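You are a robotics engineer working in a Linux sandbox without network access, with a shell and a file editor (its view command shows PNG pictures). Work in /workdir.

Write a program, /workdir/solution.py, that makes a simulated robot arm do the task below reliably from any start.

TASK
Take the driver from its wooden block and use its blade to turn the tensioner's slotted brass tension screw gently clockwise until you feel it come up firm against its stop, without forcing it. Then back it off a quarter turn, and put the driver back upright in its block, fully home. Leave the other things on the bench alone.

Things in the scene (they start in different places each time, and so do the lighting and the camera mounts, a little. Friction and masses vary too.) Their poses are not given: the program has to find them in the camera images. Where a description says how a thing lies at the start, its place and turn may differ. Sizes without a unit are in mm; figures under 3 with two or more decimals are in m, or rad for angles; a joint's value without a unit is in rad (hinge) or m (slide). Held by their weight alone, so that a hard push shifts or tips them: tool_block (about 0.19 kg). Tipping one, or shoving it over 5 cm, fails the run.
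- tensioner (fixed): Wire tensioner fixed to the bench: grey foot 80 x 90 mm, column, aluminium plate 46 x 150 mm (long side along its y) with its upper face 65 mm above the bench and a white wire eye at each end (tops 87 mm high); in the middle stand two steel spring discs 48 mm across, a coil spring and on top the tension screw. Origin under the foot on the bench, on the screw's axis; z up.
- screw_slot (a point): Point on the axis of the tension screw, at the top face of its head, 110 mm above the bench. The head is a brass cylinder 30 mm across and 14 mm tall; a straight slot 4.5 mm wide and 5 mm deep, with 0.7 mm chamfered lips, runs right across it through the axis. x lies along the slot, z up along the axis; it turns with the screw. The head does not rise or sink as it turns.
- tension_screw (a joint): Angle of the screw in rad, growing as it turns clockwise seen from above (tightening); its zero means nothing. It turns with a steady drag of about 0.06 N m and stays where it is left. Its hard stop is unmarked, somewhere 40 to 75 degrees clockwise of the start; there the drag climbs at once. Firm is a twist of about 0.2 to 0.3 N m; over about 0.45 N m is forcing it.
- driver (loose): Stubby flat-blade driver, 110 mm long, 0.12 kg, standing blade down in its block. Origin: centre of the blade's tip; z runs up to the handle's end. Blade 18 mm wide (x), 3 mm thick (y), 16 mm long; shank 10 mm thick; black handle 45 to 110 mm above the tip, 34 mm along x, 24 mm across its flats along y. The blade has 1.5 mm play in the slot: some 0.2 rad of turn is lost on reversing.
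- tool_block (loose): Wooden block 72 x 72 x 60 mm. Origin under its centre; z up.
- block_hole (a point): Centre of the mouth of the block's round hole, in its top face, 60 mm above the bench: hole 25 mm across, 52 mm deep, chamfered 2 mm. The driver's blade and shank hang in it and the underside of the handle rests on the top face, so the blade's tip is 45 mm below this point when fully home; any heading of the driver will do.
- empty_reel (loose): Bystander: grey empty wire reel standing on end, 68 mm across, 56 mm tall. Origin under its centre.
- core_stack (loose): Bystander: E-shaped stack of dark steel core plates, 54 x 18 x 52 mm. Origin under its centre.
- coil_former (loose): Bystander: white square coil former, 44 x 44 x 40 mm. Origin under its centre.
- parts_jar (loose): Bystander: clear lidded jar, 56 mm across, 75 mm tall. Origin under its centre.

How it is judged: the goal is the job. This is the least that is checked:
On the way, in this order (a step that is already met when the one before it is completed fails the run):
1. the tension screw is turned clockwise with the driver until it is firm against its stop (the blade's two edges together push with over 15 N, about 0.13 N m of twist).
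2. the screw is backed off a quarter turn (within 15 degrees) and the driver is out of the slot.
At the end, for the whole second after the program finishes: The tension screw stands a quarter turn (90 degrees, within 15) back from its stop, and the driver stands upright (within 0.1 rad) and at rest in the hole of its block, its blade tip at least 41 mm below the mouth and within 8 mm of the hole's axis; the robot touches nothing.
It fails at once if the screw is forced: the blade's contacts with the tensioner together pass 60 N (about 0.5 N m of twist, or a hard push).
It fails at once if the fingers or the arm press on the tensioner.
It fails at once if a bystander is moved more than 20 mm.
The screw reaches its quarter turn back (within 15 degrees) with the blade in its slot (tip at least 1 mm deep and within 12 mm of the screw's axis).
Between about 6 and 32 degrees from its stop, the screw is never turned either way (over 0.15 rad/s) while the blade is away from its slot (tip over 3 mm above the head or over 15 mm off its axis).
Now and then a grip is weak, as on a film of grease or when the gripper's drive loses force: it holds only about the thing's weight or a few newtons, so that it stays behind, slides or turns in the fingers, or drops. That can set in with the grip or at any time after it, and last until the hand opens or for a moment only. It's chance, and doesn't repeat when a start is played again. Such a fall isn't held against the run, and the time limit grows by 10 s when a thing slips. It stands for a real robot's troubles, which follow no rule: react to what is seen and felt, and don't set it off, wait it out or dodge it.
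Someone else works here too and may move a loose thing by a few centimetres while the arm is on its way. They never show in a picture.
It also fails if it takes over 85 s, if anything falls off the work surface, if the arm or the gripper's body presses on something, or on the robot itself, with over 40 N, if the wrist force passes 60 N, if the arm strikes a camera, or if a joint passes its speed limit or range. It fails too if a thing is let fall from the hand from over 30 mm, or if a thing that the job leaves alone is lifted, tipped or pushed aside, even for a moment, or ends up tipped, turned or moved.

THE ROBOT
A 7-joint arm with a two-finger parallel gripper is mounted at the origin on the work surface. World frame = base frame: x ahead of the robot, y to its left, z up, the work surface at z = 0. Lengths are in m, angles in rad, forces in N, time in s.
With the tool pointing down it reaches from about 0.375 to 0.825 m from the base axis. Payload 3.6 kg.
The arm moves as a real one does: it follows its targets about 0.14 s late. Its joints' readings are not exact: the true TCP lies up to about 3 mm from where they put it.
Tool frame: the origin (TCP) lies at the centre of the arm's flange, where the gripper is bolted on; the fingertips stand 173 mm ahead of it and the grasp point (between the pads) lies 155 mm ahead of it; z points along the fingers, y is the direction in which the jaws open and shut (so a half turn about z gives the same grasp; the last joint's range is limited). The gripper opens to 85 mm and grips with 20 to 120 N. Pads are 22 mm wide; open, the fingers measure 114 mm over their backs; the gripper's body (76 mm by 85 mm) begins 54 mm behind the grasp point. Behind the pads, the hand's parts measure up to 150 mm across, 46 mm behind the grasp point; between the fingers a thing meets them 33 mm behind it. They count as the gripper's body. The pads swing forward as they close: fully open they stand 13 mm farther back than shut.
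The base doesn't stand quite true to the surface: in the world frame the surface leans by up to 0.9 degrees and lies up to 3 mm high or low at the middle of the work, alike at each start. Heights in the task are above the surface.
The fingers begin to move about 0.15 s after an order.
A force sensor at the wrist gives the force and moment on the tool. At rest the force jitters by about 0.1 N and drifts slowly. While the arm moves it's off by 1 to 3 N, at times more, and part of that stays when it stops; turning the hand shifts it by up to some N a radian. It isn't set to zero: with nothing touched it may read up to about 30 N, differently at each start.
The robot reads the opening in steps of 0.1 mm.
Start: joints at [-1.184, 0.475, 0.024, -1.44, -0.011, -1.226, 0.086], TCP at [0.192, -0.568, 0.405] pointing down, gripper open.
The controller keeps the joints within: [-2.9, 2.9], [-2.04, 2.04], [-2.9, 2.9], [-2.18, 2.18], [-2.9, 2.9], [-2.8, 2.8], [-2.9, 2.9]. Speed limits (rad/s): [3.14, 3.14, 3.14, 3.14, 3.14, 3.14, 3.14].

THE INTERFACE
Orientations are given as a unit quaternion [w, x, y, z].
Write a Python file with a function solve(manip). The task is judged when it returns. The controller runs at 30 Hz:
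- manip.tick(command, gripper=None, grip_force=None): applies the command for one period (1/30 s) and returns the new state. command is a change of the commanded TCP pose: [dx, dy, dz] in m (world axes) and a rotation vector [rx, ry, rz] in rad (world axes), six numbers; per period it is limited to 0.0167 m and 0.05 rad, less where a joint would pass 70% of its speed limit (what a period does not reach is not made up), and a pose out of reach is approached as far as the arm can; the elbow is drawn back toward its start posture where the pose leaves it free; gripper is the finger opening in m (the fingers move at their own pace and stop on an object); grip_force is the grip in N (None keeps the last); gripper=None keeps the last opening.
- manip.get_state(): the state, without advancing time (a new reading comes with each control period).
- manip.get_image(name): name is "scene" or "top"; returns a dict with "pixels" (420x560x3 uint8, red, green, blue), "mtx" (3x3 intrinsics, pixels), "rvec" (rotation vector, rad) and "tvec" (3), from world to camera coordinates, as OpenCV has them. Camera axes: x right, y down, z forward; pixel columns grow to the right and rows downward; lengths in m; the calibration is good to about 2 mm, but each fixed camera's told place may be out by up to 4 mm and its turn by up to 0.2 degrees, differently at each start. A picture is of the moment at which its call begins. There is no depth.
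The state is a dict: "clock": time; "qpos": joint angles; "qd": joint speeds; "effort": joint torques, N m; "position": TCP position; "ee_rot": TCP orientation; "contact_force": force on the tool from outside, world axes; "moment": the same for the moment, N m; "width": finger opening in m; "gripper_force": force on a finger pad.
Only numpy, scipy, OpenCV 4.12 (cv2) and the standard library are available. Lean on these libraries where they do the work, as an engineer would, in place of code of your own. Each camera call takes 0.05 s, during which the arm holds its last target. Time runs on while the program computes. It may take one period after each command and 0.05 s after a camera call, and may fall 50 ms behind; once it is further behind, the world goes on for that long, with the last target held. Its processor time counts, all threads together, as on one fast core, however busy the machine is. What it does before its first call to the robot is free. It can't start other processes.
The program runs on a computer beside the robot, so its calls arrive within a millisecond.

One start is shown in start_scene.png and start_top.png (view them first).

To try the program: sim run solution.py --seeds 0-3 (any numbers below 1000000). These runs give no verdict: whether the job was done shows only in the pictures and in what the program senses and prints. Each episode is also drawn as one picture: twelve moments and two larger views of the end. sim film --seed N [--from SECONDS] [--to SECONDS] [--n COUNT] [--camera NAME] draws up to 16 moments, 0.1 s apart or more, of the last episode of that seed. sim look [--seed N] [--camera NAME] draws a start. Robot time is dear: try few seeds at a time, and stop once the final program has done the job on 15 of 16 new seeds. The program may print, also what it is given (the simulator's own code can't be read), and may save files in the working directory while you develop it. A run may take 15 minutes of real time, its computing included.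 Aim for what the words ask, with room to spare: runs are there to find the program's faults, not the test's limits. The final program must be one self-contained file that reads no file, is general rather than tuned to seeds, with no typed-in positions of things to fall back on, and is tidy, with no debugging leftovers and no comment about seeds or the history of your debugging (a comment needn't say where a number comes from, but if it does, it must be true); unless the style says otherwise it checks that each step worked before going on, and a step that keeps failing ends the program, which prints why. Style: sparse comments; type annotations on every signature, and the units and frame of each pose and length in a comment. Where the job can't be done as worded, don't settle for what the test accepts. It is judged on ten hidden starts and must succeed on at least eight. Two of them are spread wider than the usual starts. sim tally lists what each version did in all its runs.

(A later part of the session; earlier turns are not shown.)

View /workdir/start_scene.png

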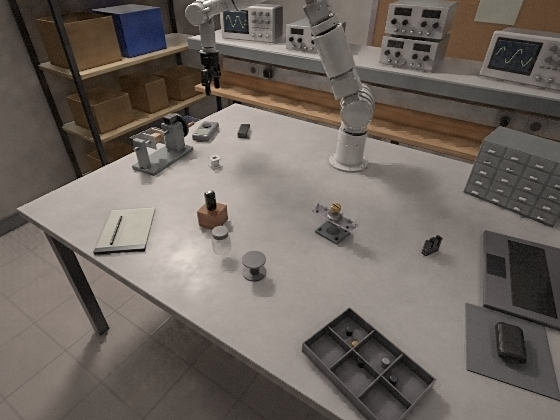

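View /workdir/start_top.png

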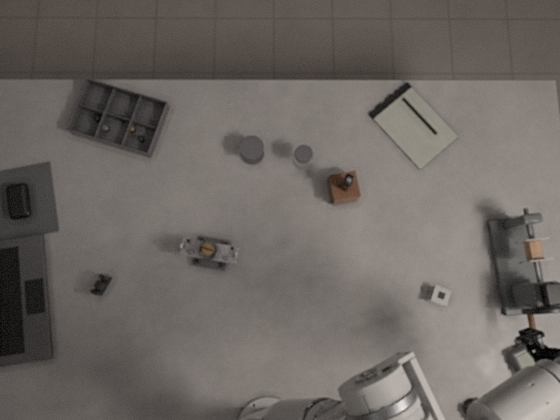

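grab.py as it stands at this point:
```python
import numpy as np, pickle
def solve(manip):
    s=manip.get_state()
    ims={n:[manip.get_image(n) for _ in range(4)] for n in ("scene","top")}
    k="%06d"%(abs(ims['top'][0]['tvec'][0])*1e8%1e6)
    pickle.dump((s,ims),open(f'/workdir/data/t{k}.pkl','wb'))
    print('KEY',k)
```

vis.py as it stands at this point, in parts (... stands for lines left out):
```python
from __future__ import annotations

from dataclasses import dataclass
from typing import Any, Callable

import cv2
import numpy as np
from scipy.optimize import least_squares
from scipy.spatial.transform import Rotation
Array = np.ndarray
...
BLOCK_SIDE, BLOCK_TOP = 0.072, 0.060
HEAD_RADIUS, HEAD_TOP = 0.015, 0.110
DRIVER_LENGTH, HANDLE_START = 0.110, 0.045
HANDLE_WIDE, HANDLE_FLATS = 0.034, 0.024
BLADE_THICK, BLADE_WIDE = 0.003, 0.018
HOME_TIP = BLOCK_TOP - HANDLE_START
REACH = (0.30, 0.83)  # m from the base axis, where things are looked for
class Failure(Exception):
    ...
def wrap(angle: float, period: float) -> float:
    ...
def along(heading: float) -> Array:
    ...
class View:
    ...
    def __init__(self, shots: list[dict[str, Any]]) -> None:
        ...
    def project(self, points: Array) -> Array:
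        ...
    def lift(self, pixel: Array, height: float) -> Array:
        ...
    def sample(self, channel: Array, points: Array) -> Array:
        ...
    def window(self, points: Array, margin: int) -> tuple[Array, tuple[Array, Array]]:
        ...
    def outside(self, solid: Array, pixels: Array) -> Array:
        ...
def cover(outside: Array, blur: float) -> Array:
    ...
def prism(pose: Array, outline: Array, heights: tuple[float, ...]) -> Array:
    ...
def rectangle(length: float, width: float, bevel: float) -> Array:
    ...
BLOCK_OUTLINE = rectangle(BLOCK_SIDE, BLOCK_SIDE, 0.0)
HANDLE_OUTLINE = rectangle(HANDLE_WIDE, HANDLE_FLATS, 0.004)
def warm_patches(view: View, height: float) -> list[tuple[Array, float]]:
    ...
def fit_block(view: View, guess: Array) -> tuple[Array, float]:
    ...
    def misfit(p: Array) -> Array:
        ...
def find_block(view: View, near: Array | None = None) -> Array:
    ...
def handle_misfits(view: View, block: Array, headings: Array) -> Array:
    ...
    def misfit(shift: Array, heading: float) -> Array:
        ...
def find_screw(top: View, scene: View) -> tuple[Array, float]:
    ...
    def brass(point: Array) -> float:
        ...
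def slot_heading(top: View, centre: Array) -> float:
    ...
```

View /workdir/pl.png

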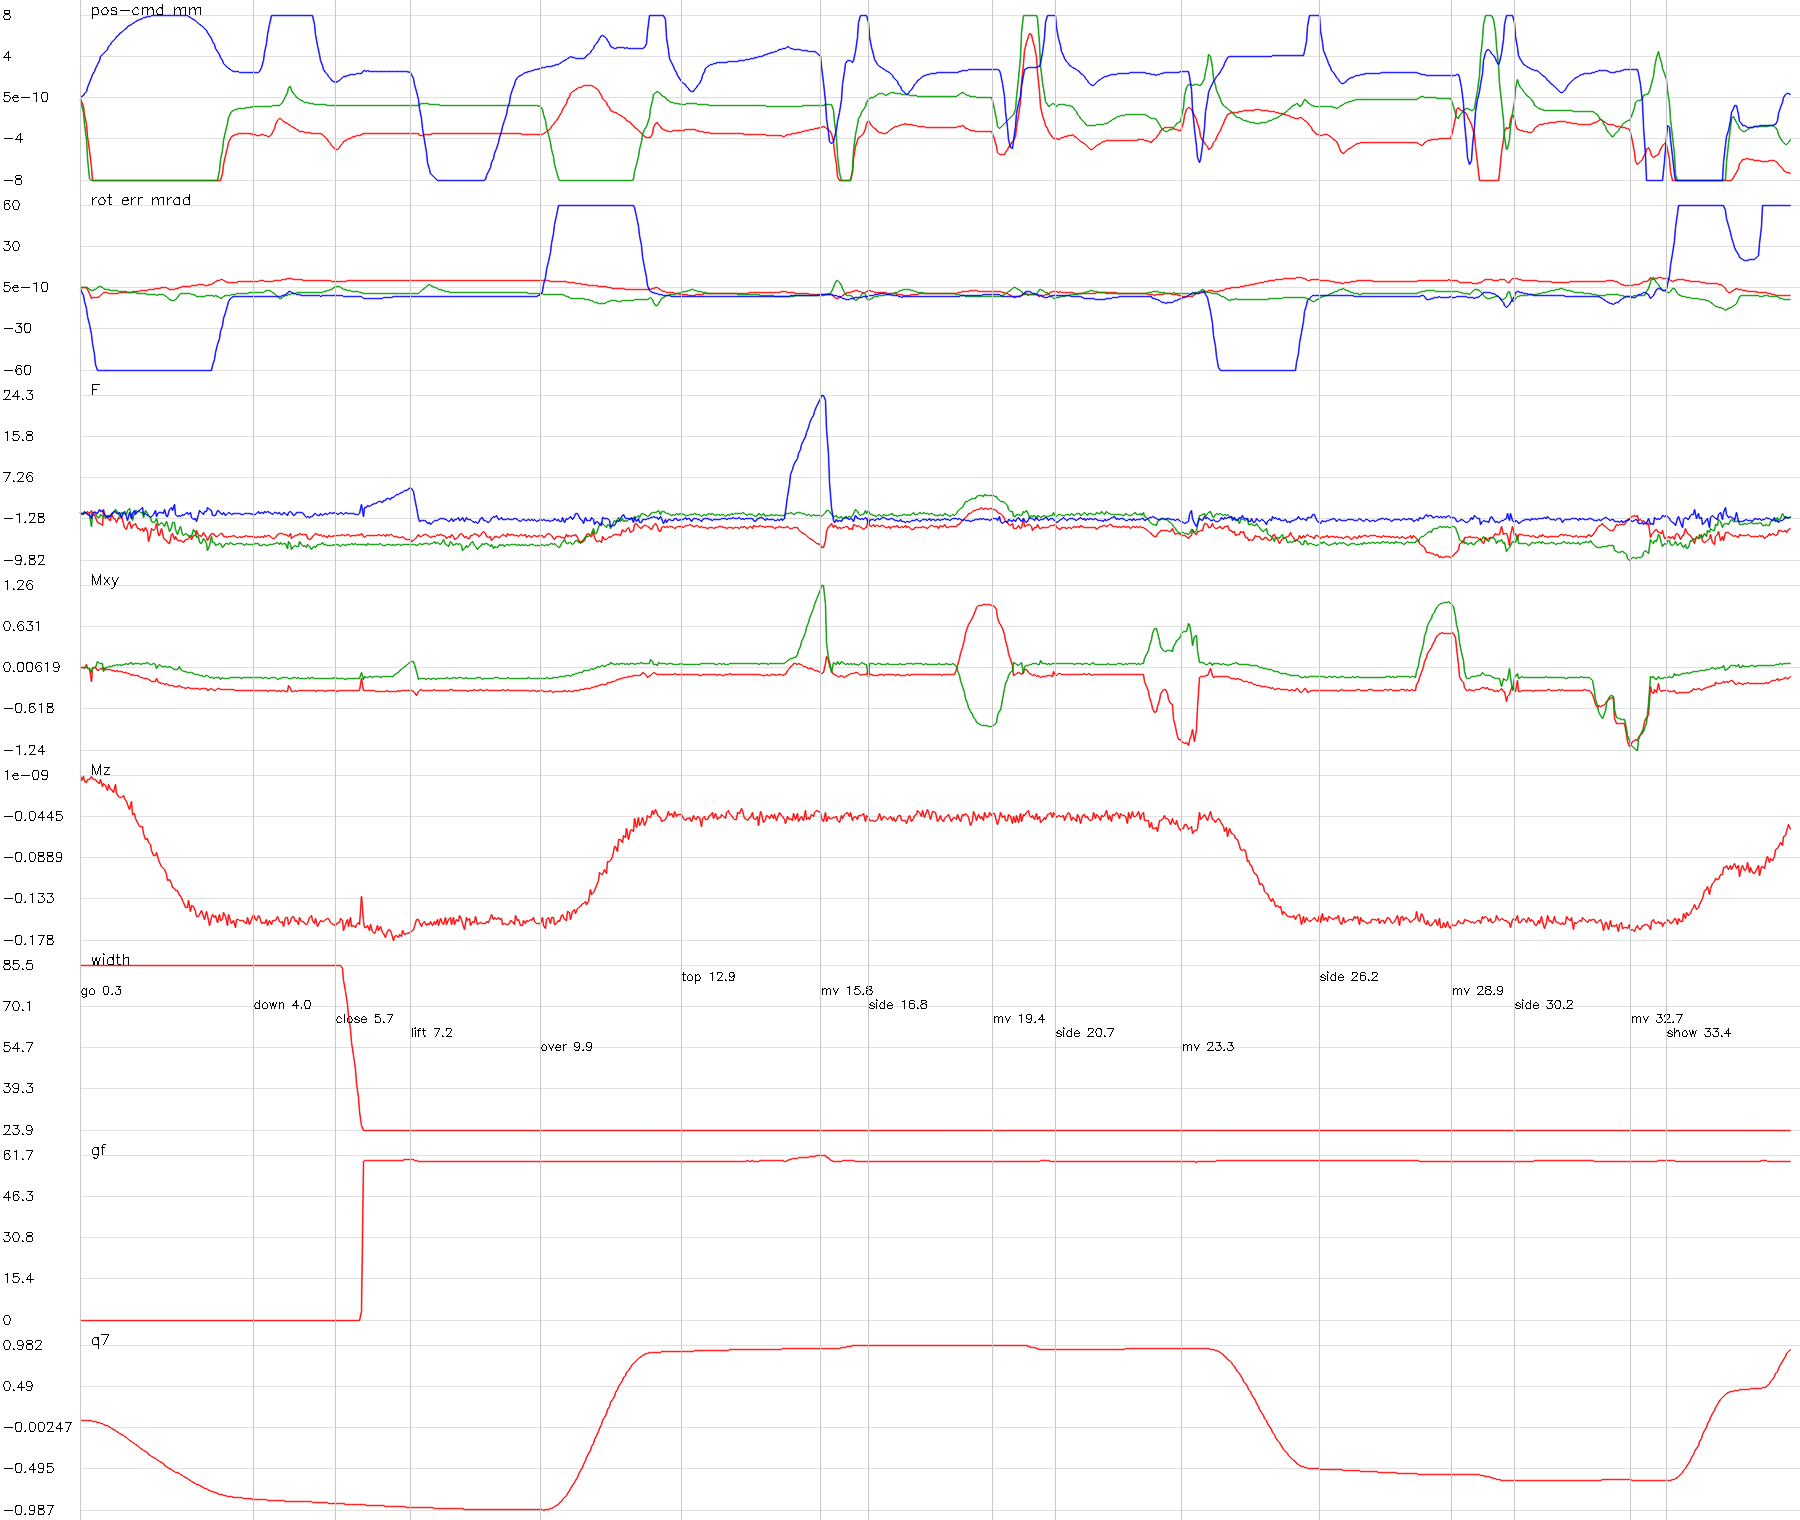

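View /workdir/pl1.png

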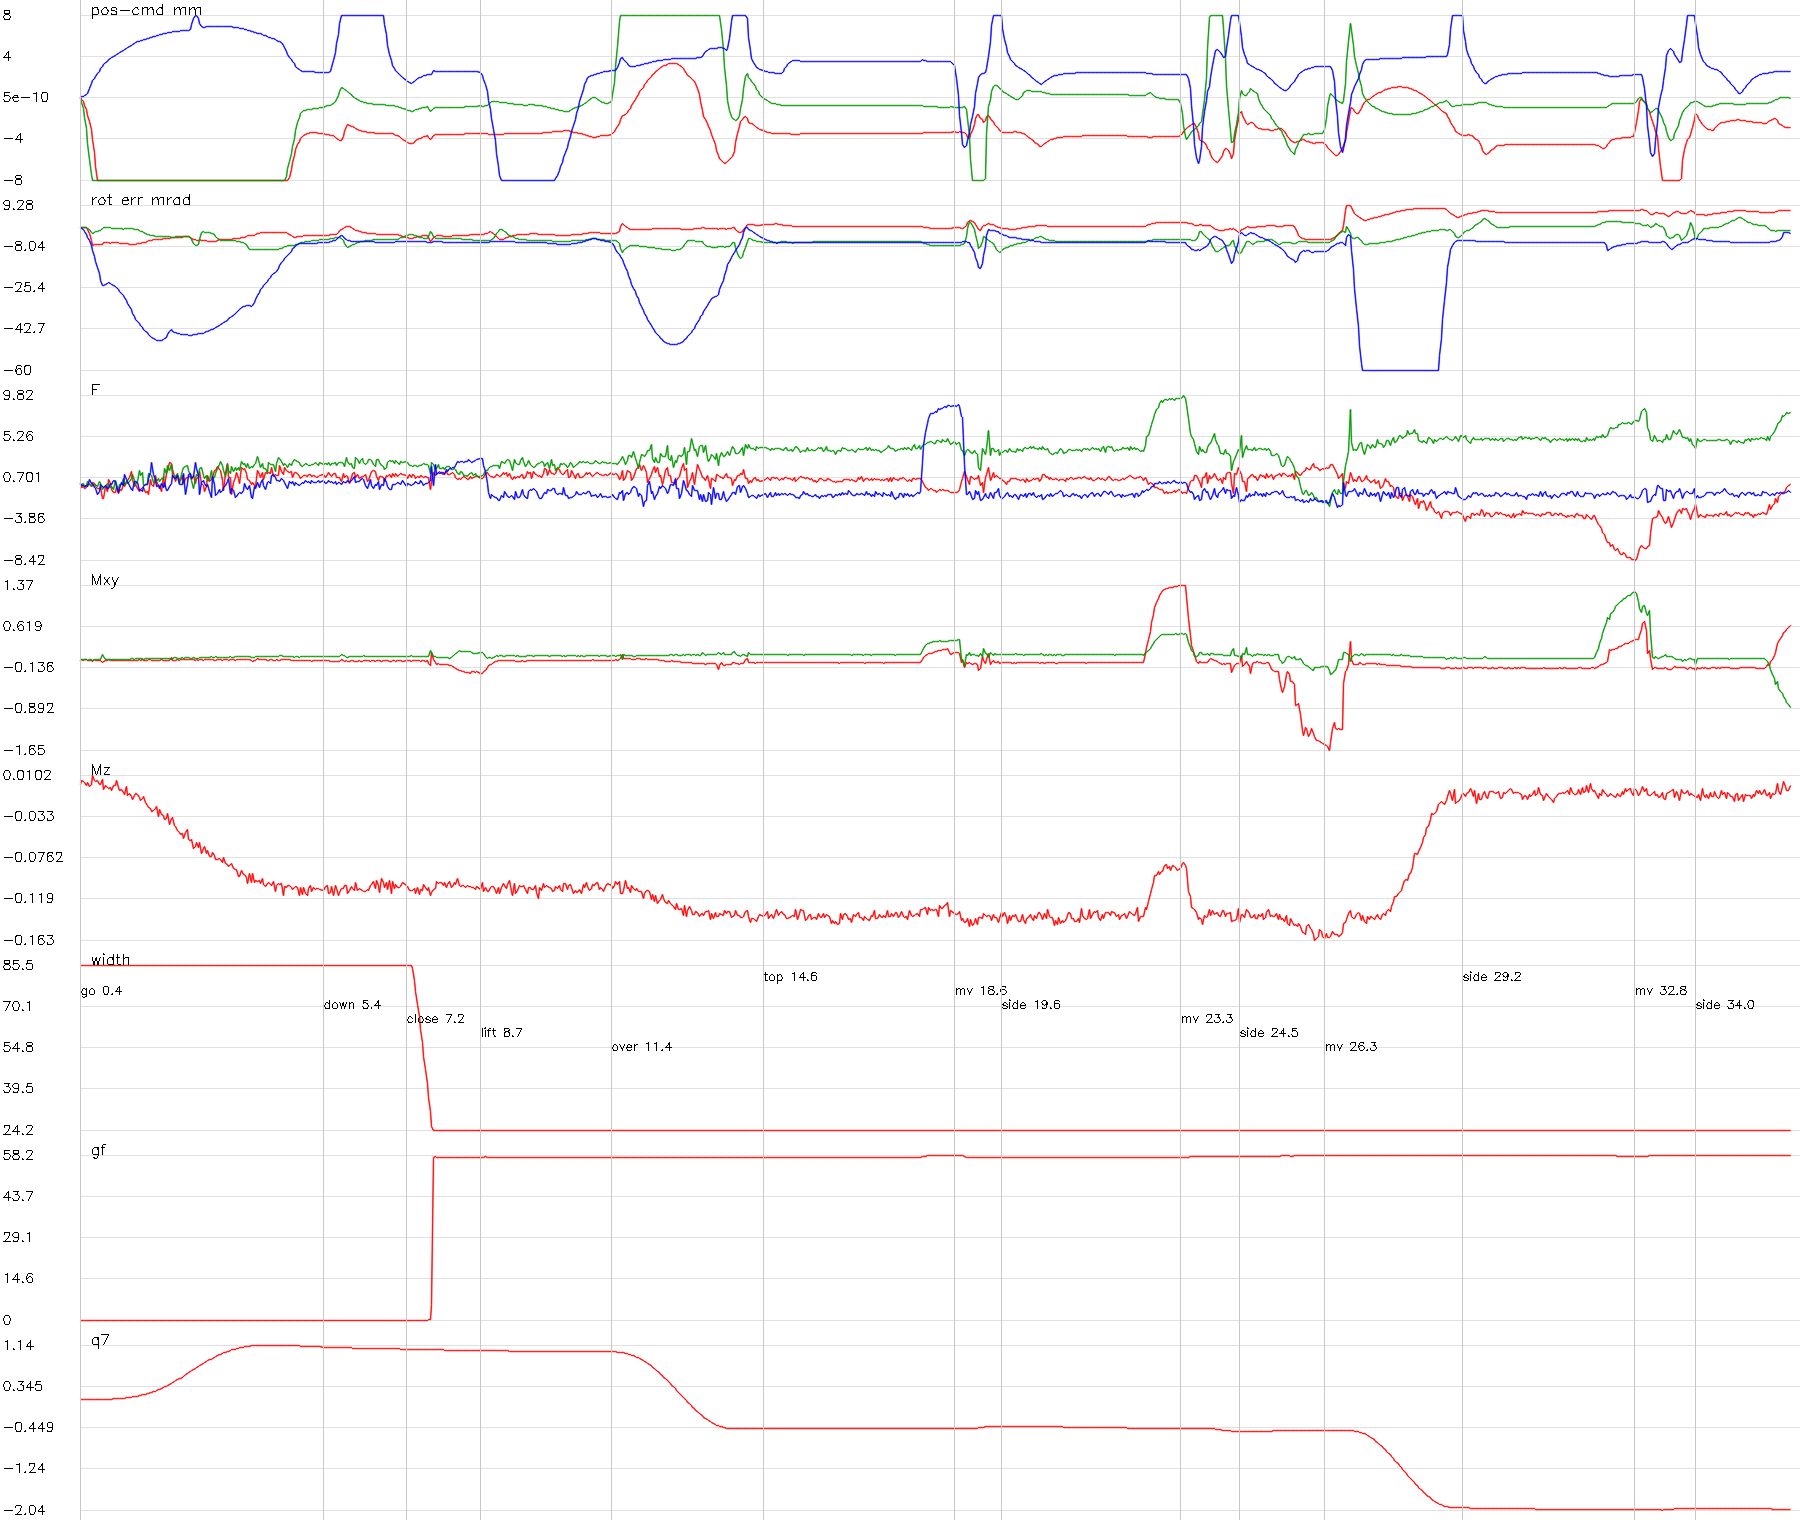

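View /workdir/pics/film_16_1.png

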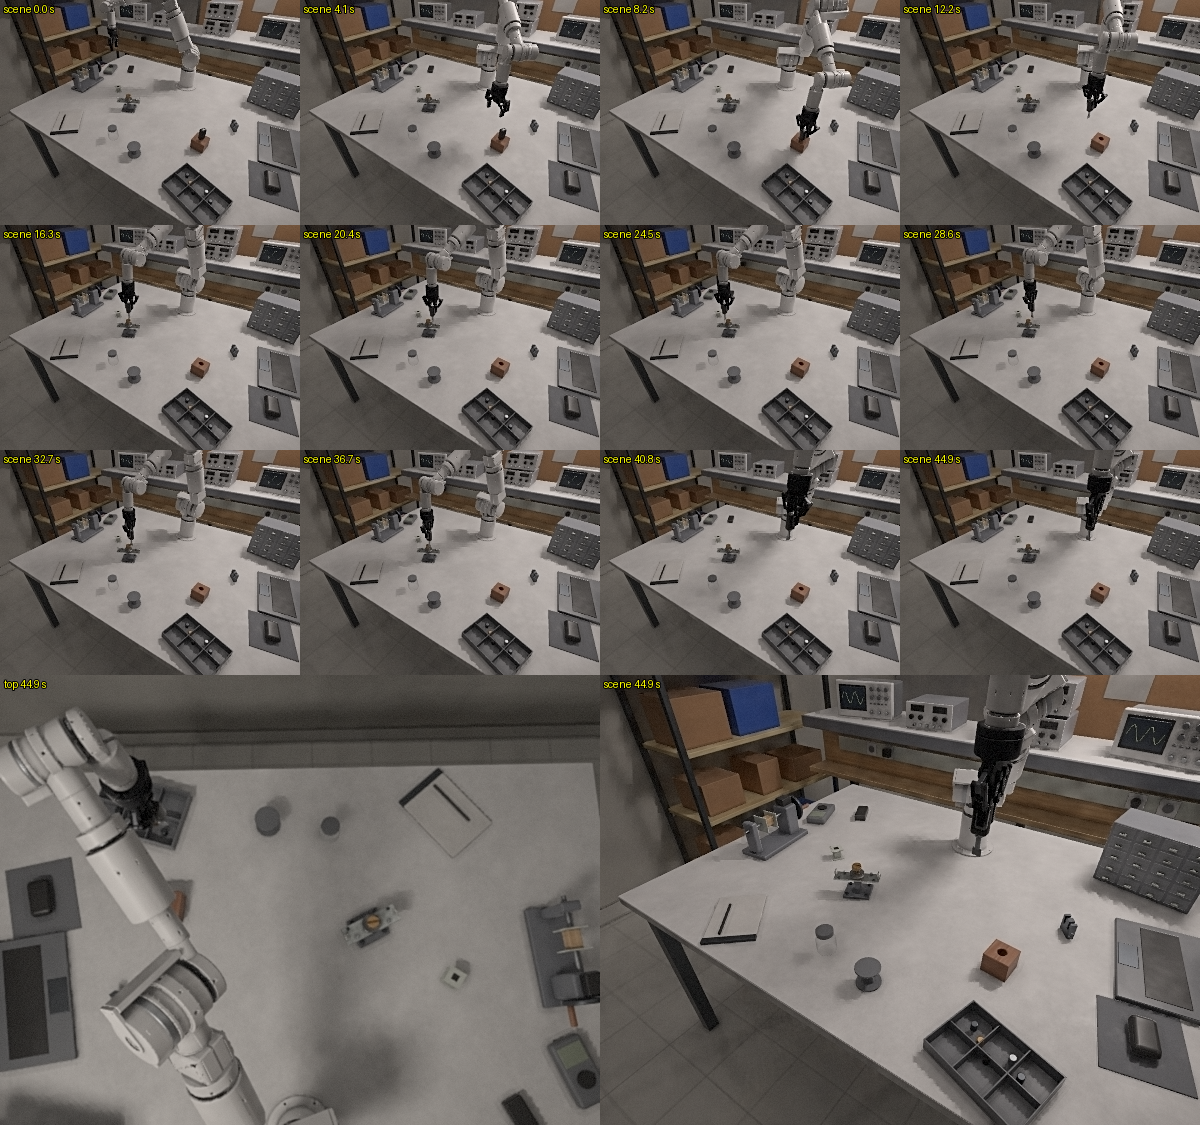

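```bash
cd /workdir; python3 - <<'E'
from vis import *
import pickle
T=[]
for f,b,s in(('5589',[.5587,-.0186],[.525,.154]),('5683',[.568,.342],[.501,-.184])):
    log,ims=pickle.load(open(f'data/e1_{f}.pkl','rb'))
    P=[b+[.1]]*3+[b+[.16]]+[s+[.15]]*2+[[.68,.27,.42]]*4
    for im,p in zip(ims,P):
        v=View([im]); u=np.round(v.project(np.array(p))).astype(int); h=42
        T.append(cv2.resize(np.clip(v.rgb[u[1]-h:u[1]+h,u[0]-h:u[0]+h,::-1]**.7*230,0,255).astype(np.uint8),(360,360),interpolation=cv2.INTER_CUBIC))
cv2.imwrite(f'zc.png',np.vstack([np.hstack(T[i:i+5]) for i in range(0,20,5)]))
log,ims=pickle.load(open(f'data/e1_5589.pkl','rb'))
for l in log:
    if 18.2<l['clock']<19.2 or 14.9<l['clock']<15.8: print(round(l['clock'],2),(l['cmd']*1e3).round(2),(l['position']*1e3).round(2),l['contact_force'].round(2),l['moment'].round(3))
E
```

View /workdir/zc.png

```text
14.93 [525.13 154.   351.67] [521.41 153.14 356.28] [  3.41  11.42 -21.28] [0.283 0.042 0.073]
14.97 [525.13 154.   351.4 ] [521.4  153.13 356.08] [  3.24  11.45 -20.98] [0.286 0.04  0.07 ]
15.0 [525.13 154.   351.13] [521.39 153.13 355.87] [  3.21  11.42 -21.31] [0.277 0.052 0.069]
15.03 [525.13 154.   350.87] [521.38 153.12 355.66] [  3.29  11.35 -20.96] [0.282 0.049 0.065]
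15.07 [525.13 154.   350.6 ] [521.42 153.13 355.34] [  3.09  11.73 -19.42] [0.288 0.053 0.062]
15.1 [525.13 154.   350.33] [521.5  153.12 355.24] [  3.42  11.9  -16.33] [0.346 0.094 0.069]
15.13 [525.13 154.   350.33] [521.54 153.12 355.16] [  3.08  11.89 -13.93] [0.378 0.107 0.066]
15.17 [525.13 154.   350.33] [521.59 153.13 355.1 ] [  2.92  11.95 -11.83] [0.406 0.127 0.067]
15.2 [525.13 154.   350.33] [521.62 153.13 355.06] [  2.93  11.7  -10.87] [0.43  0.127 0.065]
15.23 [525.13 154.   350.33] [521.65 153.14 355.04] [  3.25  11.57 -10.  ] [0.449 0.138 0.072]
15.27 [525.13 154.   350.33] [521.68 153.15 355.02] [ 3.18 11.89 -9.08] [0.451 0.142 0.066]
15.3 [525.13 154.   350.33] [521.71 153.17 354.99] [ 3.1  11.93 -8.42] [0.445 0.174 0.072]
15.33 [525.13 154.   350.33] [521.75 153.17 354.97] [ 2.81 11.99 -7.51] [0.446 0.242 0.064]
15.37 [525.13 154.   350.33] [521.79 153.17 354.94] [ 2.42 11.99 -6.72] [0.435 0.301 0.068]
15.4 [525.13 154.   350.33] [521.82 153.18 354.92] [ 2.24 11.81 -5.67] [0.432 0.372 0.069]
15.43 [525.13 154.   350.33] [521.86 153.18 354.9 ] [ 1.95 11.84 -4.78] [0.415 0.443 0.064]
15.47 [525.13 154.   350.33] [521.9  153.19 354.87] [ 1.79 11.64 -3.94] [0.409 0.512 0.075]
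15.5 [525.13 154.   350.33] [521.94 153.19 354.85] [ 1.6  11.48 -3.05] [0.397 0.586 0.066]
15.53 [525.13 154.   350.33] [521.97 153.19 354.83] [ 1.1  11.59 -2.15] [0.383 0.662 0.068]
15.57 [525.13 154.   350.33] [522.   153.2  354.82] [ 1.   11.61 -1.25] [0.371 0.729 0.066]
15.6 [525.13 154.   350.33] [522.04 153.2  354.8 ] [ 0.62 11.16 -0.21] [0.371 0.797 0.072]
15.63 [525.13 154.   350.33] [522.07 153.21 354.77] [ 0.57 11.54  0.38] [0.358 0.871 0.069]
15.67 [525.13 154.   350.33] [522.11 153.21 354.76] [ 0.2  11.47  1.18] [0.35  0.942 0.073]
15.7 [525.13 154.   350.33] [522.15 153.22 354.74] [-0.17 11.47  2.25] [0.343 1.01  0.075]
15.78 [525.13 154.   350.69] [522.22 153.23 354.7 ] [-0.4  11.49  3.91] [0.317 1.164 0.074]
18.22 [535.46 169.31 347.74] [532.54 169.42 350.12] [  3.32  11.34 -21.2 ] [0.29  0.036 0.064]
18.25 [535.31 169.09 347.74] [532.39 169.19 350.13] [  3.05  11.37 -21.17] [0.282 0.039 0.064]
18.28 [535.16 168.87 347.74] [532.24 168.98 350.13] [  3.7   11.57 -21.39] [0.281 0.034 0.07 ]
18.32 [535.01 168.65 347.74] [532.09 168.75 350.14] [  3.49  11.36 -21.17] [0.277 0.035 0.065]
18.35 [534.86 168.43 347.74] [531.94 168.53 350.15] [  3.49  11.42 -21.22] [0.284 0.032 0.064]
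18.38 [534.71 168.21 347.74] [531.79 168.31 350.15] [  3.74  11.83 -21.  ] [0.283 0.036 0.067]
18.42 [534.57 167.99 347.74] [531.63 168.09 350.15] [  3.28  11.5  -21.17] [0.283 0.038 0.069]
18.45 [534.42 167.76 347.74] [531.49 167.87 350.15] [  3.16  11.39 -21.12] [0.283 0.033 0.072]
18.48 [534.27 167.54 347.74] [531.34 167.65 350.15] [  3.38  11.28 -21.33] [0.287 0.03  0.068]
18.52 [534.12 167.32 347.74] [531.19 167.43 350.16] [  3.37  11.42 -21.07] [0.283 0.031 0.064]
18.55 [533.97 167.1  347.74] [531.04 167.21 350.16] [  3.4   11.63 -20.9 ] [0.287 0.04  0.067]
18.58 [533.82 166.88 347.74] [530.89 166.98 350.15] [  3.39  11.49 -20.92] [0.282 0.032 0.068]
18.62 [533.67 166.66 347.74] [530.78 166.8  350.15] [  3.42  11.88 -21.  ] [0.355 0.006 0.066]
18.65 [533.52 166.44 347.74] [530.67 166.65 350.19] [  3.74  12.2  -21.24] [ 0.419 -0.062  0.071]
18.68 [533.37 166.22 347.74] [530.56 166.54 350.24] [  3.9   12.6  -20.95] [ 0.523 -0.135  0.066]
18.72 [533.22 166.   347.74] [530.45 166.42 350.28] [  4.33  12.83 -21.06] [ 0.604 -0.215  0.064]
18.75 [533.07 165.77 347.74] [530.34 166.3  350.31] [  4.71  13.12 -21.27] [ 0.698 -0.304  0.071]
18.78 [533.07 165.77 347.74] [530.22 166.18 350.34] [  5.04  13.79 -21.22] [ 0.809 -0.4    0.07 ]
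18.82 [533.07 165.77 347.74] [530.12 166.08 350.37] [  5.28  14.36 -21.43] [ 0.904 -0.489  0.072]
18.85 [533.07 165.77 347.74] [530.03 166.   350.39] [  5.66  14.25 -21.42] [ 0.992 -0.562  0.07 ]
18.88 [533.07 165.77 347.74] [529.96 165.95 350.42] [  6.12  14.51 -21.27] [ 1.045 -0.626  0.068]
18.92 [533.07 165.77 347.74] [529.91 165.91 350.43] [  6.13  14.77 -21.46] [ 1.097 -0.682  0.059]
18.95 [533.07 165.77 347.74] [529.87 165.88 350.44] [  6.42  14.9  -21.4 ] [ 1.143 -0.728  0.065]
18.98 [533.07 165.77 347.74] [529.84 165.86 350.43] [  6.62  14.88 -21.29] [ 1.181 -0.765  0.075]
19.02 [533.07 165.77 347.74] [529.82 165.83 350.44] [  6.67  14.96 -21.24] [ 1.249 -0.801  0.069]
19.05 [533.07 165.77 347.74] [529.82 165.8  350.43] [  7.02  15.26 -21.07] [ 1.3   -0.841  0.065]
19.08 [533.07 165.77 347.74] [529.81 165.78 350.43] [  6.83  15.52 -21.09] [ 1.327 -0.87   0.071]
19.12 [533.07 165.77 347.74] [529.81 165.78 350.43] [  7.1   15.59 -20.99] [ 1.33  -0.885  0.066]
19.15 [533.07 165.77 347.74] [529.81 165.78 350.43] [  7.26  15.52 -21.15] [ 1.334 -0.888  0.069]
19.18 [533.07 165.77 347.74] [529.81 165.78 350.43] [  6.91  15.36 -20.93] [ 1.343 -0.895  0.064]
```

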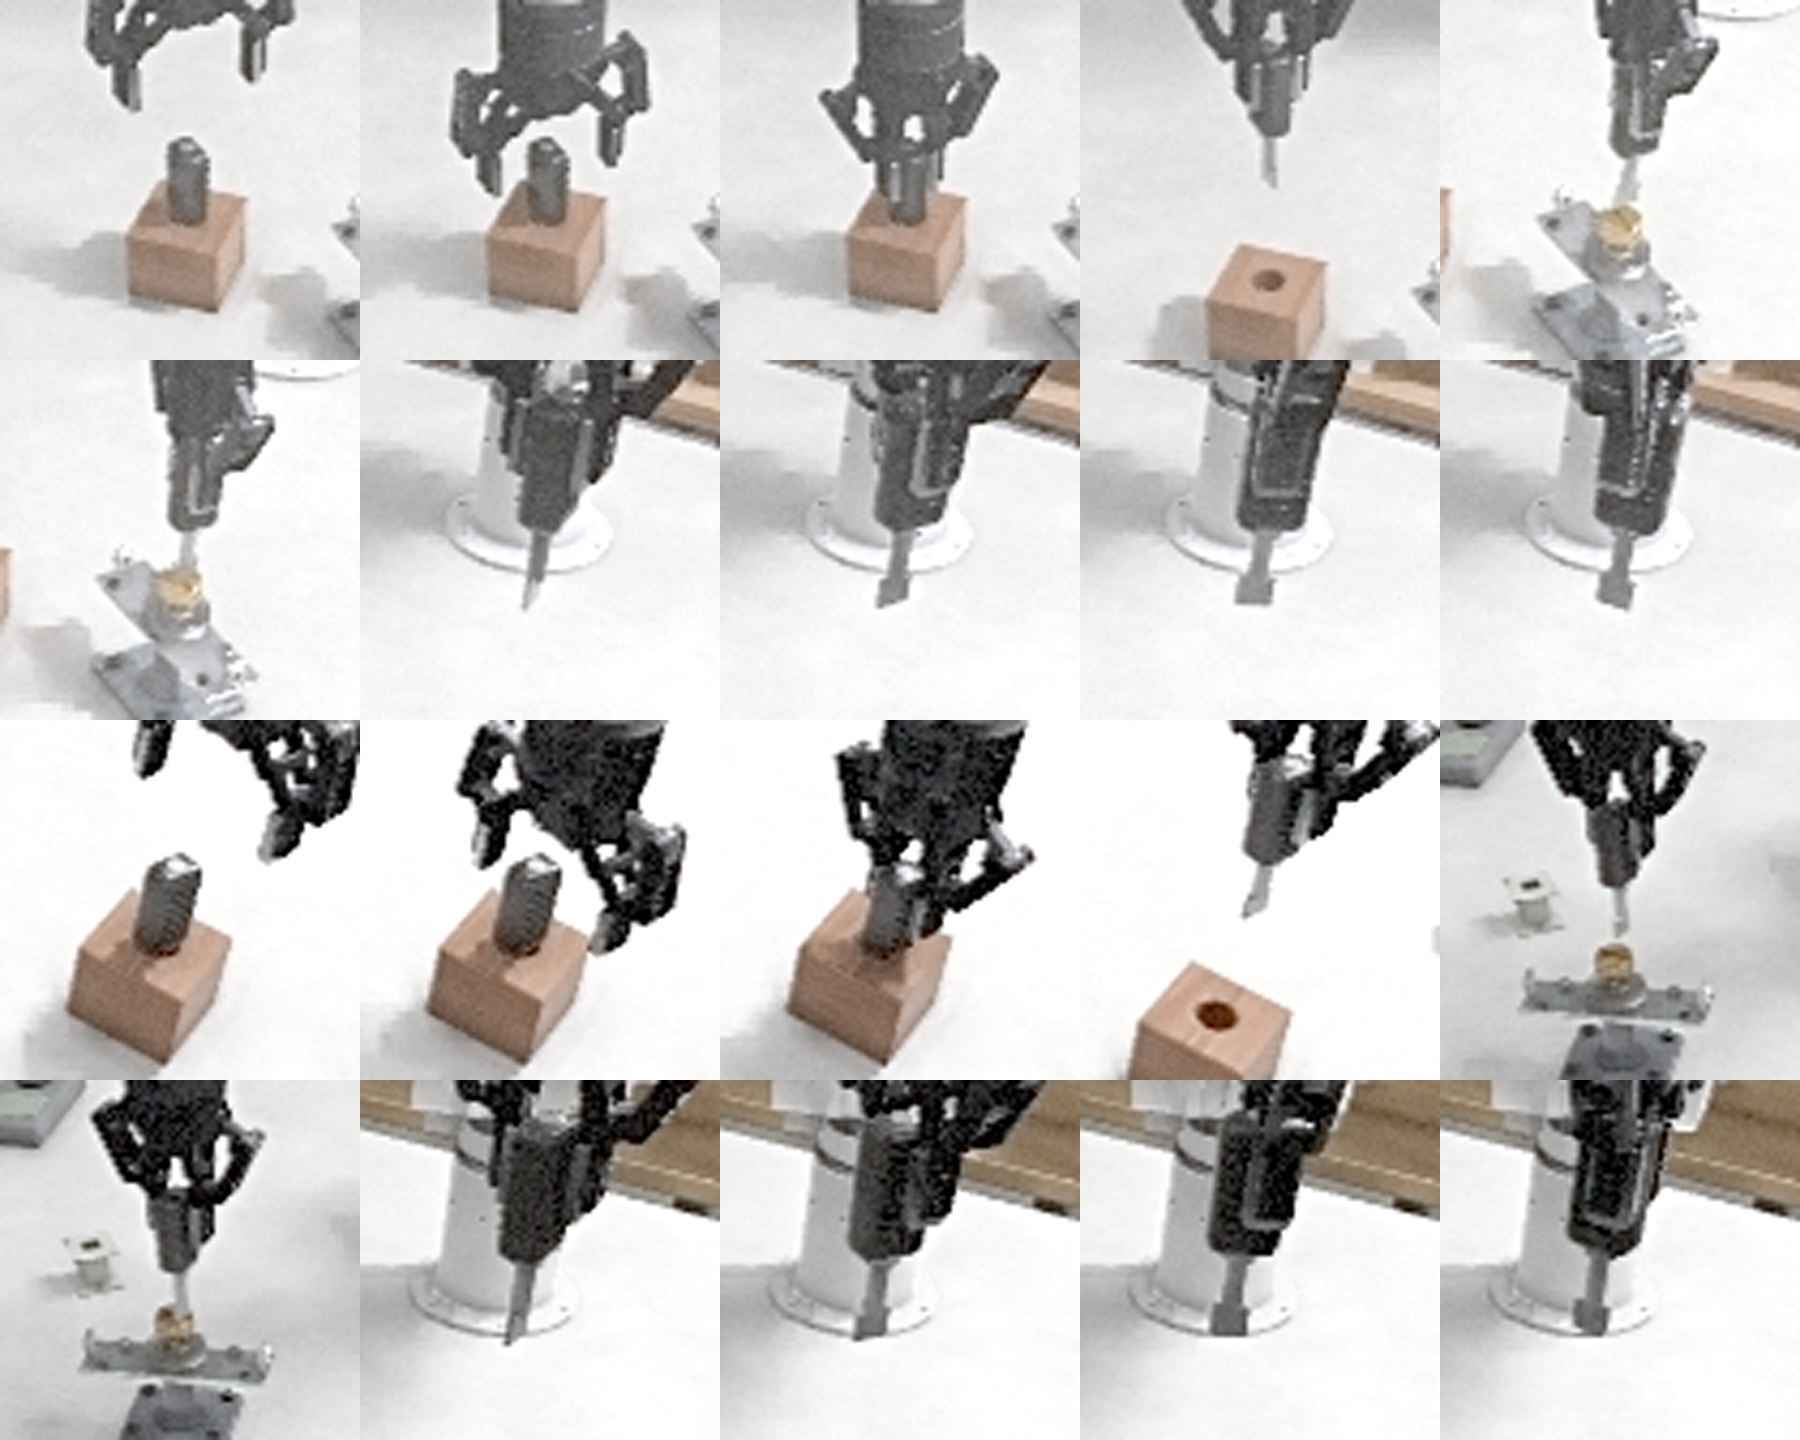

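```bash
cd /workdir; cat > ctl.py <<'E'


DT = 1 / 30
UP = np.array([0.0, 0.0, 1.0])
GRASP_AHEAD = 0.155  # m from the TCP to the grasp point, along tool z
GRIP_ABOVE_TIP = 0.087  # m from the blade's tip up to the grasp point
GRIP_FORCE = 90.0  # N
JAWS_OPEN = 0.070  # m
CARRY_HEIGHT = 0.245  # m, grasp point, world
SIDE_STIFFNESS = 5000.0  # N/m of the held driver's tip, across the blade
FIRM_TWIST = 0.22  # N m
PLAY = 0.2  # rad lost on reversing


class Dropped(Failure):
    """The driver has left the fingers."""


def attitude(heading: float, tilt: float) -> Rotation:
    """Hand pointing down with tool x at `heading` (rad, world), leant by `tilt` (rad) about its jaw axis."""
    return Rotation.from_euler("xyz", [np.pi, tilt, heading])


def easiest(heading: float, point: Array) -> float:
    """Of two headings a half turn apart, the one nearer the middle of the last joint's range at a point."""
    bearing = np.arctan2(point[1], point[0])
    return bearing + wrap(heading - bearing, np.pi)


class Arm:
    """Moves the grasp point (m, world) and the hand's heading and tilt (rad)."""

    def __init__(self, manip: Any) -> None:
        self.manip = manip
        self.state = manip.get_state()
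        self.recent = deque([self.state], maxlen=6)
        self.holding = False
        self.resync()
        self.point, self.heading, self.tilt = self.ahead(), self.rot.as_euler("xyz")[2], 0.0

    def resync(self) -> None:
        """Take the pose at rest as the commanded one, which the controller does not report."""
        self.tcp, self.rot = np.array(self.state["position"]), self.rotation()

    def rotation(self) -> Rotation:
        return Rotation.from_quat(np.roll(self.state["ee_rot"], -1))

    def ahead(self, length: float = 0.0) -> Array:
        """Measured point (m, world) `length` m beyond the grasp point."""
        return self.state["position"] + self.rotation().apply([0, 0, GRASP_AHEAD + length])

    def true_heading(self) -> float:
        return self.heading + wrap(self.rotation().as_euler("xyz")[2] - self.heading, 2 * np.pi)

    def mean(self, key: str, count: int = 6) -> Array:
        return np.mean([state[key] for state in self.recent][-count:], axis=0)

    def look(self, camera: str, shots: int = 1) -> View:
        return View([self.manip.get_image(camera) for _ in range(shots)])

    def tick(self, gripper: float | None = None) -> None:
        rot = attitude(self.heading, self.tilt)
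        tcp = self.point - rot.apply([0, 0, GRASP_AHEAD])
        command = np.concatenate([tcp - self.tcp, (rot * self.rot.inv()).as_rotvec()])
        for part, limit in ((command[:3], 0.0165), (command[3:], 0.049)):
            part *= limit / max(np.linalg.norm(part), limit)
        self.tcp, self.rot = self.tcp + command[:3], Rotation.from_rotvec(command[3:]) * self.rot
        self.state = self.manip.tick(command, gripper=gripper, grip_force=GRIP_FORCE)
        self.recent.append(self.state)
        if self.holding and self.state["width"] < HANDLE_FLATS - 0.006:
            self.holding = False
            raise Dropped("the driver slipped out of the fingers")

    def wait(self, seconds: float) -> None:
        for _ in range(round(seconds / DT)):
            self.tick()

    def settle(self, tolerance: float = 0.001, patience: float = 0.8) -> None:
        for _ in range(round(patience / DT)):
            self.tick()
            drift = np.linalg.norm(self.recent[-1]["position"] - self.recent[-3]["position"])
            if (np.linalg.norm(self.ahead() - self.point) < tolerance and drift < 0.0003
                    and abs(self.true_heading() - self.heading) < 0.01):
                return

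    def move(self, point: Array, heading: float | None = None, tilt: float | None = None, speed: float = 0.45,
             each: Callable[[], None] | None = None) -> None:
        """Smooth move that swings around the base; stops and backs away if it bumps into something."""
        def polar(p: Array, turn: float, lean: float) -> Array:
            return np.array([np.hypot(p[0], p[1]), np.arctan2(p[1], p[0]), p[2], turn, lean])

        start = polar(self.point, self.heading, self.tilt)
        span = polar(point, self.heading if heading is None else heading, self.tilt if tilt is None else tilt) - start
        length = np.linalg.norm([span[0], span[1] * (start[0] + max(span[0], 0)), span[2]]) + GRASP_AHEAD * abs(span[4])
        turn = max(np.hypot(span[3], span[4]) / 1.4, abs(span[3] - span[1]) / 1.8)
        count = int(max(np.pi / 2 * max(length / speed, turn), np.sqrt(5 * length / 0.9)) / DT) + 1
        force = self.mean("contact_force")
        for share in 0.5 - 0.5 * np.cos(np.pi * np.arange(1, count + 1) / count):
            radius, bearing, height, self.heading, self.tilt = start + share * span
            self.point = radius * along(bearing) + height * UP
            self.tick()
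            push = self.state["contact_force"] - force
            force = force + 0.05 * push
            if push[2] > 12 or np.linalg.norm(push[:2]) > 12:
                self.point = self.ahead() + 0.004 * push / np.linalg.norm(push)
                self.wait(0.4)
                raise Failure("the hand bumped into something")
            if each:
                each()

    def press(self, travel: float, speed: float, force: float, relief: float = 0.001) -> float | None:
        """Go down up to `travel` m until pushed back by `force` N; gives the grasp point's height (m) there."""
        rest = self.mean("contact_force")[2]
        floor = self.point[2] - travel
        late = 0
        while late < 8:
            late += self.point[2] <= floor
            self.point = np.array([*self.point[:2], max(self.point[2] - speed * DT, floor)])
            self.tick()
            if self.state["contact_force"][2] - rest > force:
                height = self.ahead()[2]
                self.point[2] = height + relief
                self.tick()
                return height
        return None

    def tip_force(self, moment: Array) -> Array:
        """Level force (N, world) on the hanging driver's tip that gives a wrist moment (N m, world)."""
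        return np.array([-moment[1], moment[0], 0.0]) / (GRASP_AHEAD + GRIP_ABOVE_TIP)

    def feel(self, direction: Array, travel: float) -> Array:
        """Move sideways up to `travel` m until the blade touches; gives the tip's place (m, world) there."""
        rest = self.mean("moment", 3)
        touching = 0
        for _ in range(round(travel / (0.015 * DT))):
            self.point = self.point + 0.015 * DT * direction
            self.tick()
            push = -self.tip_force(self.state["moment"] - rest) @ direction
            touching = touching + 1 if push > 0.8 else 0
            if touching == 2:
                tip = self.ahead(GRIP_ABOVE_TIP) - direction * push / SIDE_STIFFNESS
                self.point = self.point - 0.006 * direction
                self.wait(0.15)
                return tip
        raise Failure("the blade did not find the side of the screw")

    def jaws(self, opening: float) -> float:
        """Set the fingers and wait for them to stop; gives the opening (m)."""
        self.holding = False
        self.tick(opening)
        self.wait(0.25)
        for _ in range(45):
            self.tick()
            if abs(self.recent[-1]["width"] - self.recent[-4]["width"]) < 0.00025:
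                break
        return self.state["width"]


class Job:
    """The steps of the task and what is known so far. Places are in m and headings in rad, world frame."""

    def __init__(self, manip: Any) -> None:
        self.arm = Arm(manip)
        top, scene = self.arm.look("top", 3), self.arm.look("scene", 2)
        block = find_block(top)
        self.block_seen = find_block(scene, block)  # pose as the scene camera has it
        headings = np.radians(np.arange(0, 180, 10))
        misfits = handle_misfits(top, block, headings) * handle_misfits(scene, self.block_seen, headings)
        self.handle_heading = float(headings[misfits.argmin()])
        self.screw, self.slot = find_screw(top, scene)
        # The cameras disagree by some mm; across its line of sight the oblique one is as good as the other.
        sight = np.append(block[:2] - scene.eye[:2], 0.0)
        sight /= np.linalg.norm(sight)
        gap = np.append(self.block_seen[:2] - block[:2], 0.0)
        shift = 0.5 * gap - 0.3 * (gap @ sight) * sight
        self.hole = np.append(block[:2], BLOCK_TOP) + shift
        self.screw = self.screw + shift
        self.off_centre = 0.0  # m from the grasp point to the driver's axis, along tool x
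        self.seat_height = HOME_TIP + GRIP_ABOVE_TIP  # of the grasp point with the driver home
        self.head_height = HEAD_TOP + GRIP_ABOVE_TIP  # of the grasp point with the blade on the head
        self.moment_bias = np.zeros((3, 3))

    def block_moved(self) -> bool:
        """Look at the block again and follow it if it has moved."""
        seen = find_block(self.arm.look("scene"), self.block_seen)
        shift, turn = seen[:2] - self.block_seen[:2], wrap(seen[2] - self.block_seen[2], np.pi / 2)
        if np.linalg.norm(shift) < 0.002 and abs(turn) < 0.15:
            return False
        self.hole[:2] += shift
        self.handle_heading += turn
        self.block_seen = seen
        return True

    def over_hole(self, height: float, off_centre: float = 0.0) -> Array:
        return np.append(self.hole[:2], height) - off_centre * along(self.arm.heading)

    def take(self) -> None:
        arm = self.arm
        hover = BLOCK_TOP + DRIVER_LENGTH - HANDLE_START + 0.04
        arm.tick(JAWS_OPEN)
        arm.move(self.over_hole(hover + 0.02), easiest(self.handle_heading, self.hole), 0.0)
        arm.wait(0.5)
        arm.resync()
        self.block_moved()
        for _ in range(4):
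            arm.move(self.over_hole(hover), easiest(self.handle_heading, self.hole))
            if self.block_moved():
                continue
            arm.move(self.over_hole(HOME_TIP + GRIP_ABOVE_TIP), speed=0.1)
            arm.settle()
            if not self.block_moved():
                break
            arm.move(np.append(arm.point[:2], hover))
        else:
            raise Failure("the block keeps moving")
        for turn in (0.0, np.pi / 2, np.pi / 4, np.pi / 2):
            if turn:
                arm.jaws(JAWS_OPEN)
                arm.move(arm.point, easiest(arm.heading + turn, self.hole))
                arm.settle()
            if abs(arm.jaws(0.0) - HANDLE_FLATS) < 0.001:
                break
        else:
            raise Failure("the fingers did not close on the handle's flats")
        self.handle_heading = arm.heading
        self.seat_height = arm.ahead()[2]
        seated = arm.press(0.004, 0.015, 10.0)
        if seated is None or self.seat_height - seated > 0.0025:
            raise Failure("the handle slides in the fingers")
        self.seat_height = seated
        self.taken_at = arm.ahead()
        arm.holding = True
        arm.move(np.append(arm.point[:2], CARRY_HEIGHT), speed=0.2)

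    def feel_head(self, side: Array, standoff: float) -> Array:
        """Touch the screw's head with the flat of the blade from one side; gives the tip's place."""
        arm = self.arm
        beside = self.screw + (HEAD_RADIUS + BLADE_THICK / 2 + standoff) * side
        arm.move(np.append(beside[:2], self.head_height + 0.009))
        arm.move(np.append(beside[:2], self.head_height - 0.007), speed=0.05)
        arm.settle(0.003)
        tip = arm.feel(-side, standoff + 0.018)
        arm.move(np.append(arm.point[:2], self.head_height + 0.009))
        return tip

    def locate_screw(self) -> None:
        """Find the head's top and axis by touch, and learn how the moment's zero changes with heading."""
        arm = self.arm
        self.slot = easiest(self.slot - 0.25, self.screw) + 0.25
        lengthwise, across = along(self.slot), along(self.slot + np.pi / 2)
        arm.move(np.append(self.screw[:2], CARRY_HEIGHT), self.slot - np.pi / 2)
        expected = self.seat_height + HEAD_TOP - HOME_TIP
        arm.move(np.append(self.screw[:2], expected + 0.018), speed=0.06)
        arm.settle(0.003)
        height = arm.press(0.034, 0.018, 3.0, relief=0.003)
        if height is None:
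            raise Failure("the blade did not find the top of the screw")
        self.head_height = height
        arm.move(np.append(arm.point[:2], height + 0.009))
        seen = self.screw.copy()
        end = self.feel_head(lengthwise, 0.013)
        self.screw += ((end - self.screw) @ lengthwise - HEAD_RADIUS - BLADE_THICK / 2) * lengthwise

        samples = []
        beside = self.screw + (HEAD_RADIUS + BLADE_THICK / 2 + 0.013) * across
        arm.move(np.append(beside[:2], height + 0.009), self.slot,
                 each=lambda: samples.append([arm.true_heading(), *arm.state["moment"]]))
        headings, moments = np.array(samples)[:, 0], np.array(samples)[:, 1:]
        self.moment_bias = np.linalg.lstsq(np.column_stack([headings ** 0, np.cos(headings), np.sin(headings)]),
                                           moments, rcond=None)[0]

        left = self.feel_head(across, 0.013)
        self.screw += ((left - self.screw) @ across - HEAD_RADIUS - BLADE_THICK / 2) * across
        right = self.feel_head(-across, 0.007)
        self.screw += ((left + right) / 2 - self.screw) @ across * across
        print("LOC", (self.screw - seen).round(4), "dia", (left - right) @ across, "dz", height - expected)
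        if abs((left - right) @ across - 2 * HEAD_RADIUS - BLADE_THICK) > 0.003:
            raise Failure("what the blade touched is not as wide as the screw's head")
        self.hole += self.screw - seen
        self.off_centre = (self.hole - self.taken_at) @ along(self.handle_heading)

    def moment(self) -> Array:
        """Wrist moment (N m, world) from contact."""
        heading = self.arm.true_heading()
        return self.arm.state["moment"] - np.array([1.0, np.cos(heading), np.sin(heading)]) @ self.moment_bias

    def engage(self) -> None:
        arm = self.arm
        for aside, turn in ((0.0, 0.0), (0.0, 0.12), (0.0, -0.12), (0.0013, 0.0), (-0.0013, 0.0)):
            above = self.screw + aside * along(self.slot + np.pi / 2)
            arm.move(np.append(above[:2], self.head_height + 0.004), self.slot + turn)
            arm.settle(0.0005, 1.2)
            self.moment_bias[0] += self.moment() + arm.mean("moment", 4) - arm.state["moment"]
            self.rest_force = arm.mean("contact_force")[2]
            height = arm.press(0.012, 0.01, 4.0, relief=0.0008)
            print("ENG", None if height is None else self.head_height - height, arm.ahead(GRIP_ABOVE_TIP) - self.screw)
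            if height is not None and 0.0035 < self.head_height - height < 0.007:
                arm.wait(0.2)
                return
            arm.move(np.append(arm.point[:2], self.head_height + 0.004))
        raise Failure("the blade does not go into the slot")

    def turn(self, rate: float) -> float:
        """Turn clockwise at `rate` rad/s for a period, yielding to side loads; gives the resisting twist (N m)."""
        arm = self.arm
        moment = self.moment()
        load = arm.tip_force(moment) + UP * max(arm.state["contact_force"][2] - self.rest_force - 1.0, 0.0)
        arm.point = arm.point + 0.0005 * DT * (load - np.clip(load, -1.0, 1.0))
        arm.heading -= rate * DT
        arm.tick()
        return float(self.moment()[2])

    def tighten(self) -> None:
        arm = self.arm
        start = arm.heading
        while self.turn(0.15) < FIRM_TWIST:
            if start - arm.heading > np.radians(100):
                raise Failure("the screw did not come up against its stop")
        self.stop = arm.heading = arm.true_heading()

    def back_off(self) -> None:
        arm = self.arm
        while arm.heading < self.stop + np.pi / 2 + PLAY:
            self.turn(-0.5)
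        for _ in range(8):
            self.turn(0.0)
        for _ in range(8):
            self.turn(PLAY / 2 / (8 * DT))
        arm.wait(0.15)
        arm.move(np.append(arm.point[:2], CARRY_HEIGHT), speed=0.15)

    def put_back(self) -> None:
        arm = self.arm
        arm.move(np.append(self.hole[:2], CARRY_HEIGHT) - self.off_centre * along(self.handle_heading), self.handle_heading)
        arm.settle(0.003)
        self.block_moved()
        arm.move(self.over_hole(self.seat_height + HANDLE_START + 0.012, self.off_centre), speed=0.1)
        arm.settle()
        height = arm.press(HANDLE_START + 0.024, 0.025, 4.0, relief=0.0003)
        print("PUT", height - self.seat_height, self.off_centre)
        arm.wait(0.2)
        arm.jaws(JAWS_OPEN)
        arm.move(arm.point + 0.08 * UP, speed=0.2)
        arm.settle(0.003)


def solve(manip: Any) -> None:
    try:
        job = Job(manip)
        job.take()
        job.locate_screw()
        job.engage()
        job.tighten()
        job.back_off()
        job.put_back()
    except Failure as failure:
        print("Giving up:", failure)
E
cat > dev.py <<'E'


import pickle, sys
_solve = solve
def solve(manip):
    log=[]; ims=[]; box={}
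    _tick=Arm.tick; _init=Job.__init__
    def tick(s,*a,**k):
        f=sys._getframe(1); tag=''
        while f:
            if isinstance(f.f_locals.get('self'),Job) and f.f_code.co_name not in('turn',): tag=f.f_code.co_name; break
            f=f.f_back
        if 'HOOK' in globals() and HOOK(s,tag,box): return _tick(s,*box.pop('args'))
        try: _tick(s,*a,**k)
        finally: log.append(dict(s.state,cmd=s.tcp.copy(),crot=s.rot.as_quat(),tag=tag,h=s.true_heading(),tw=box['j'].moment() if hasattr(box['j'],'moment_bias') else np.zeros(3)))
    def init(s,m): box['j']=s; _init(s,m); box['slot0']=s.slot; box['s0']=s.screw.copy(); box['h0']=s.handle_heading
    _look=Arm.look
    def look(s,c,n=1):
        sh=[s.manip.get_image(c) for _ in range(n)]; ims.append((s.state['clock'],c,sh[0])); return View(sh)
    Arm.tick=tick; Job.__init__=init; Arm.look=look
    try:
        _solve(manip)
        j=box['j']; a=j.arm; T=a.state['clock']; globals().pop('HOOK',None)
        ts=[(l['tag'],l['clock']) for i,l in enumerate(log) if i==0 or l['tag']!=log[i-1]['tag']]
        print('T %.1f'%T,' '.join('%s@%.1f'%x for x in ts if x[0] in('take','engage','tighten','back_off','put_back','recover')))
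        print('peak twist %.3f'%max([l['tw'][2] for l in log if l['tag'] in('tighten','back_off')] or [0]),'q7 %.2f'%max(abs(l['qpos'][6]) for l in log),'handle guess/used',np.degrees([wrap(box['h0'],np.pi),wrap(j.handle_heading,np.pi)]).round())
        if T<78 and not a.holding:
            a.move(np.r_[a.point[:2],.25],tilt=0.); a.move(np.array([.25,-.5,.25]),-1.1); a.wait(.2)
            top=a.look('top',3); sc=a.look('scene',2); s,h=find_screw(top,sc)
            if hasattr(j,'stop'): print('slot: start %.0f, blade at stop %.0f, end %.0f -> seen back-off %.0f'%(np.degrees(j.slot if 0 else box['slot0']),np.degrees(j.stop)%180,np.degrees(h),np.degrees((h-j.stop-.11)%np.pi)))
    finally:
        k='%06d'%(abs(ims[0][2]['tvec'][0])*1e8%1e6); print('KEY',k)
        pickle.dump((log,ims),open(f'/workdir/data/t{k}.pkl','wb'))
E
sed -i 's/^from dataclasses import dataclass/from collections import deque/' vis.py
cat > go.sh <<'E'
cd /workdir; cat vis.py ctl.py > solution.py; cat solution.py dev.py $2 > run_dev.py; sim run run_dev.py --seeds $1 | tee out.txt; sed 's#data/g#data/r#' ren.py > ren2.py; python3 ren2.py < out.txt
E
bash go.sh 2-3
```

```text
seed 2: ran (51.7 s, 0.07 s of it while the program computed)
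  peaks (forces smoothed over 0.04 s; joint_speed as a share of its limit): {'wrist_N': 18.02, 'joint_speed': 0.41}
  printed:
    LOC [-0.0031 -0.0053  0.    ] dia 0.033668256301314696 dz 0.0056239099247809565
    ENG 0.004821595239239612 [0.00081551 0.00063891 0.00163454]
    PUT 2.994446300783049e-05 0.0007309825814796432
    T 47.6 take@0.3 engage@20.7 tighten@23.7 back_off@32.9 put_back@37.7
    peak twist 0.231 q7 1.18 handle guess/used [-50. -50.]
    slot: start 76, blade at stop 178, end 92 -> seen back-off 88
    KEY 538683
seed 3: ran (36.64 s, 0.07 s of it while the program computed)
  peaks (forces smoothed over 0.04 s; joint_speed as a share of its limit): {'wrist_N': 17.8, 'joint_speed': 0.38}
  printed:
    LOC [ 0.0015 -0.0011  0.    ] dia 0.03366105546694172 dz -0.004676753663469424
    ENG 0.00015321175318289137 [ 0.00209877 -0.00019276 -0.00508191]
    ENG 0.00020799585781203223 [ 1.91236893e-03 -9.62660104e-05 -5.14567920e-03]
    ENG 0.00013480015156278058 [ 0.00192483 -0.00024558 -0.00507163]
    ENG 0.00015210748251473505 [ 0.00338798 -0.00032771 -0.00504664]
    ENG 0.00035552608445799105 [ 4.71080627e-04 -3.44642633e-05 -5.35572598e-03]
    Giving up: the blade does not go into the slot
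    T 35.3 take@0.4 engage@24.0
    peak twist 0.000 q7 2.73 handle guess/used [-10. -10.]
    KEY 185471
seed 2 drawn, picture: /workdir/pics/film_18_2.png
seed 3 drawn, picture: /workdir/pics/film_18_3.png
2 run
```

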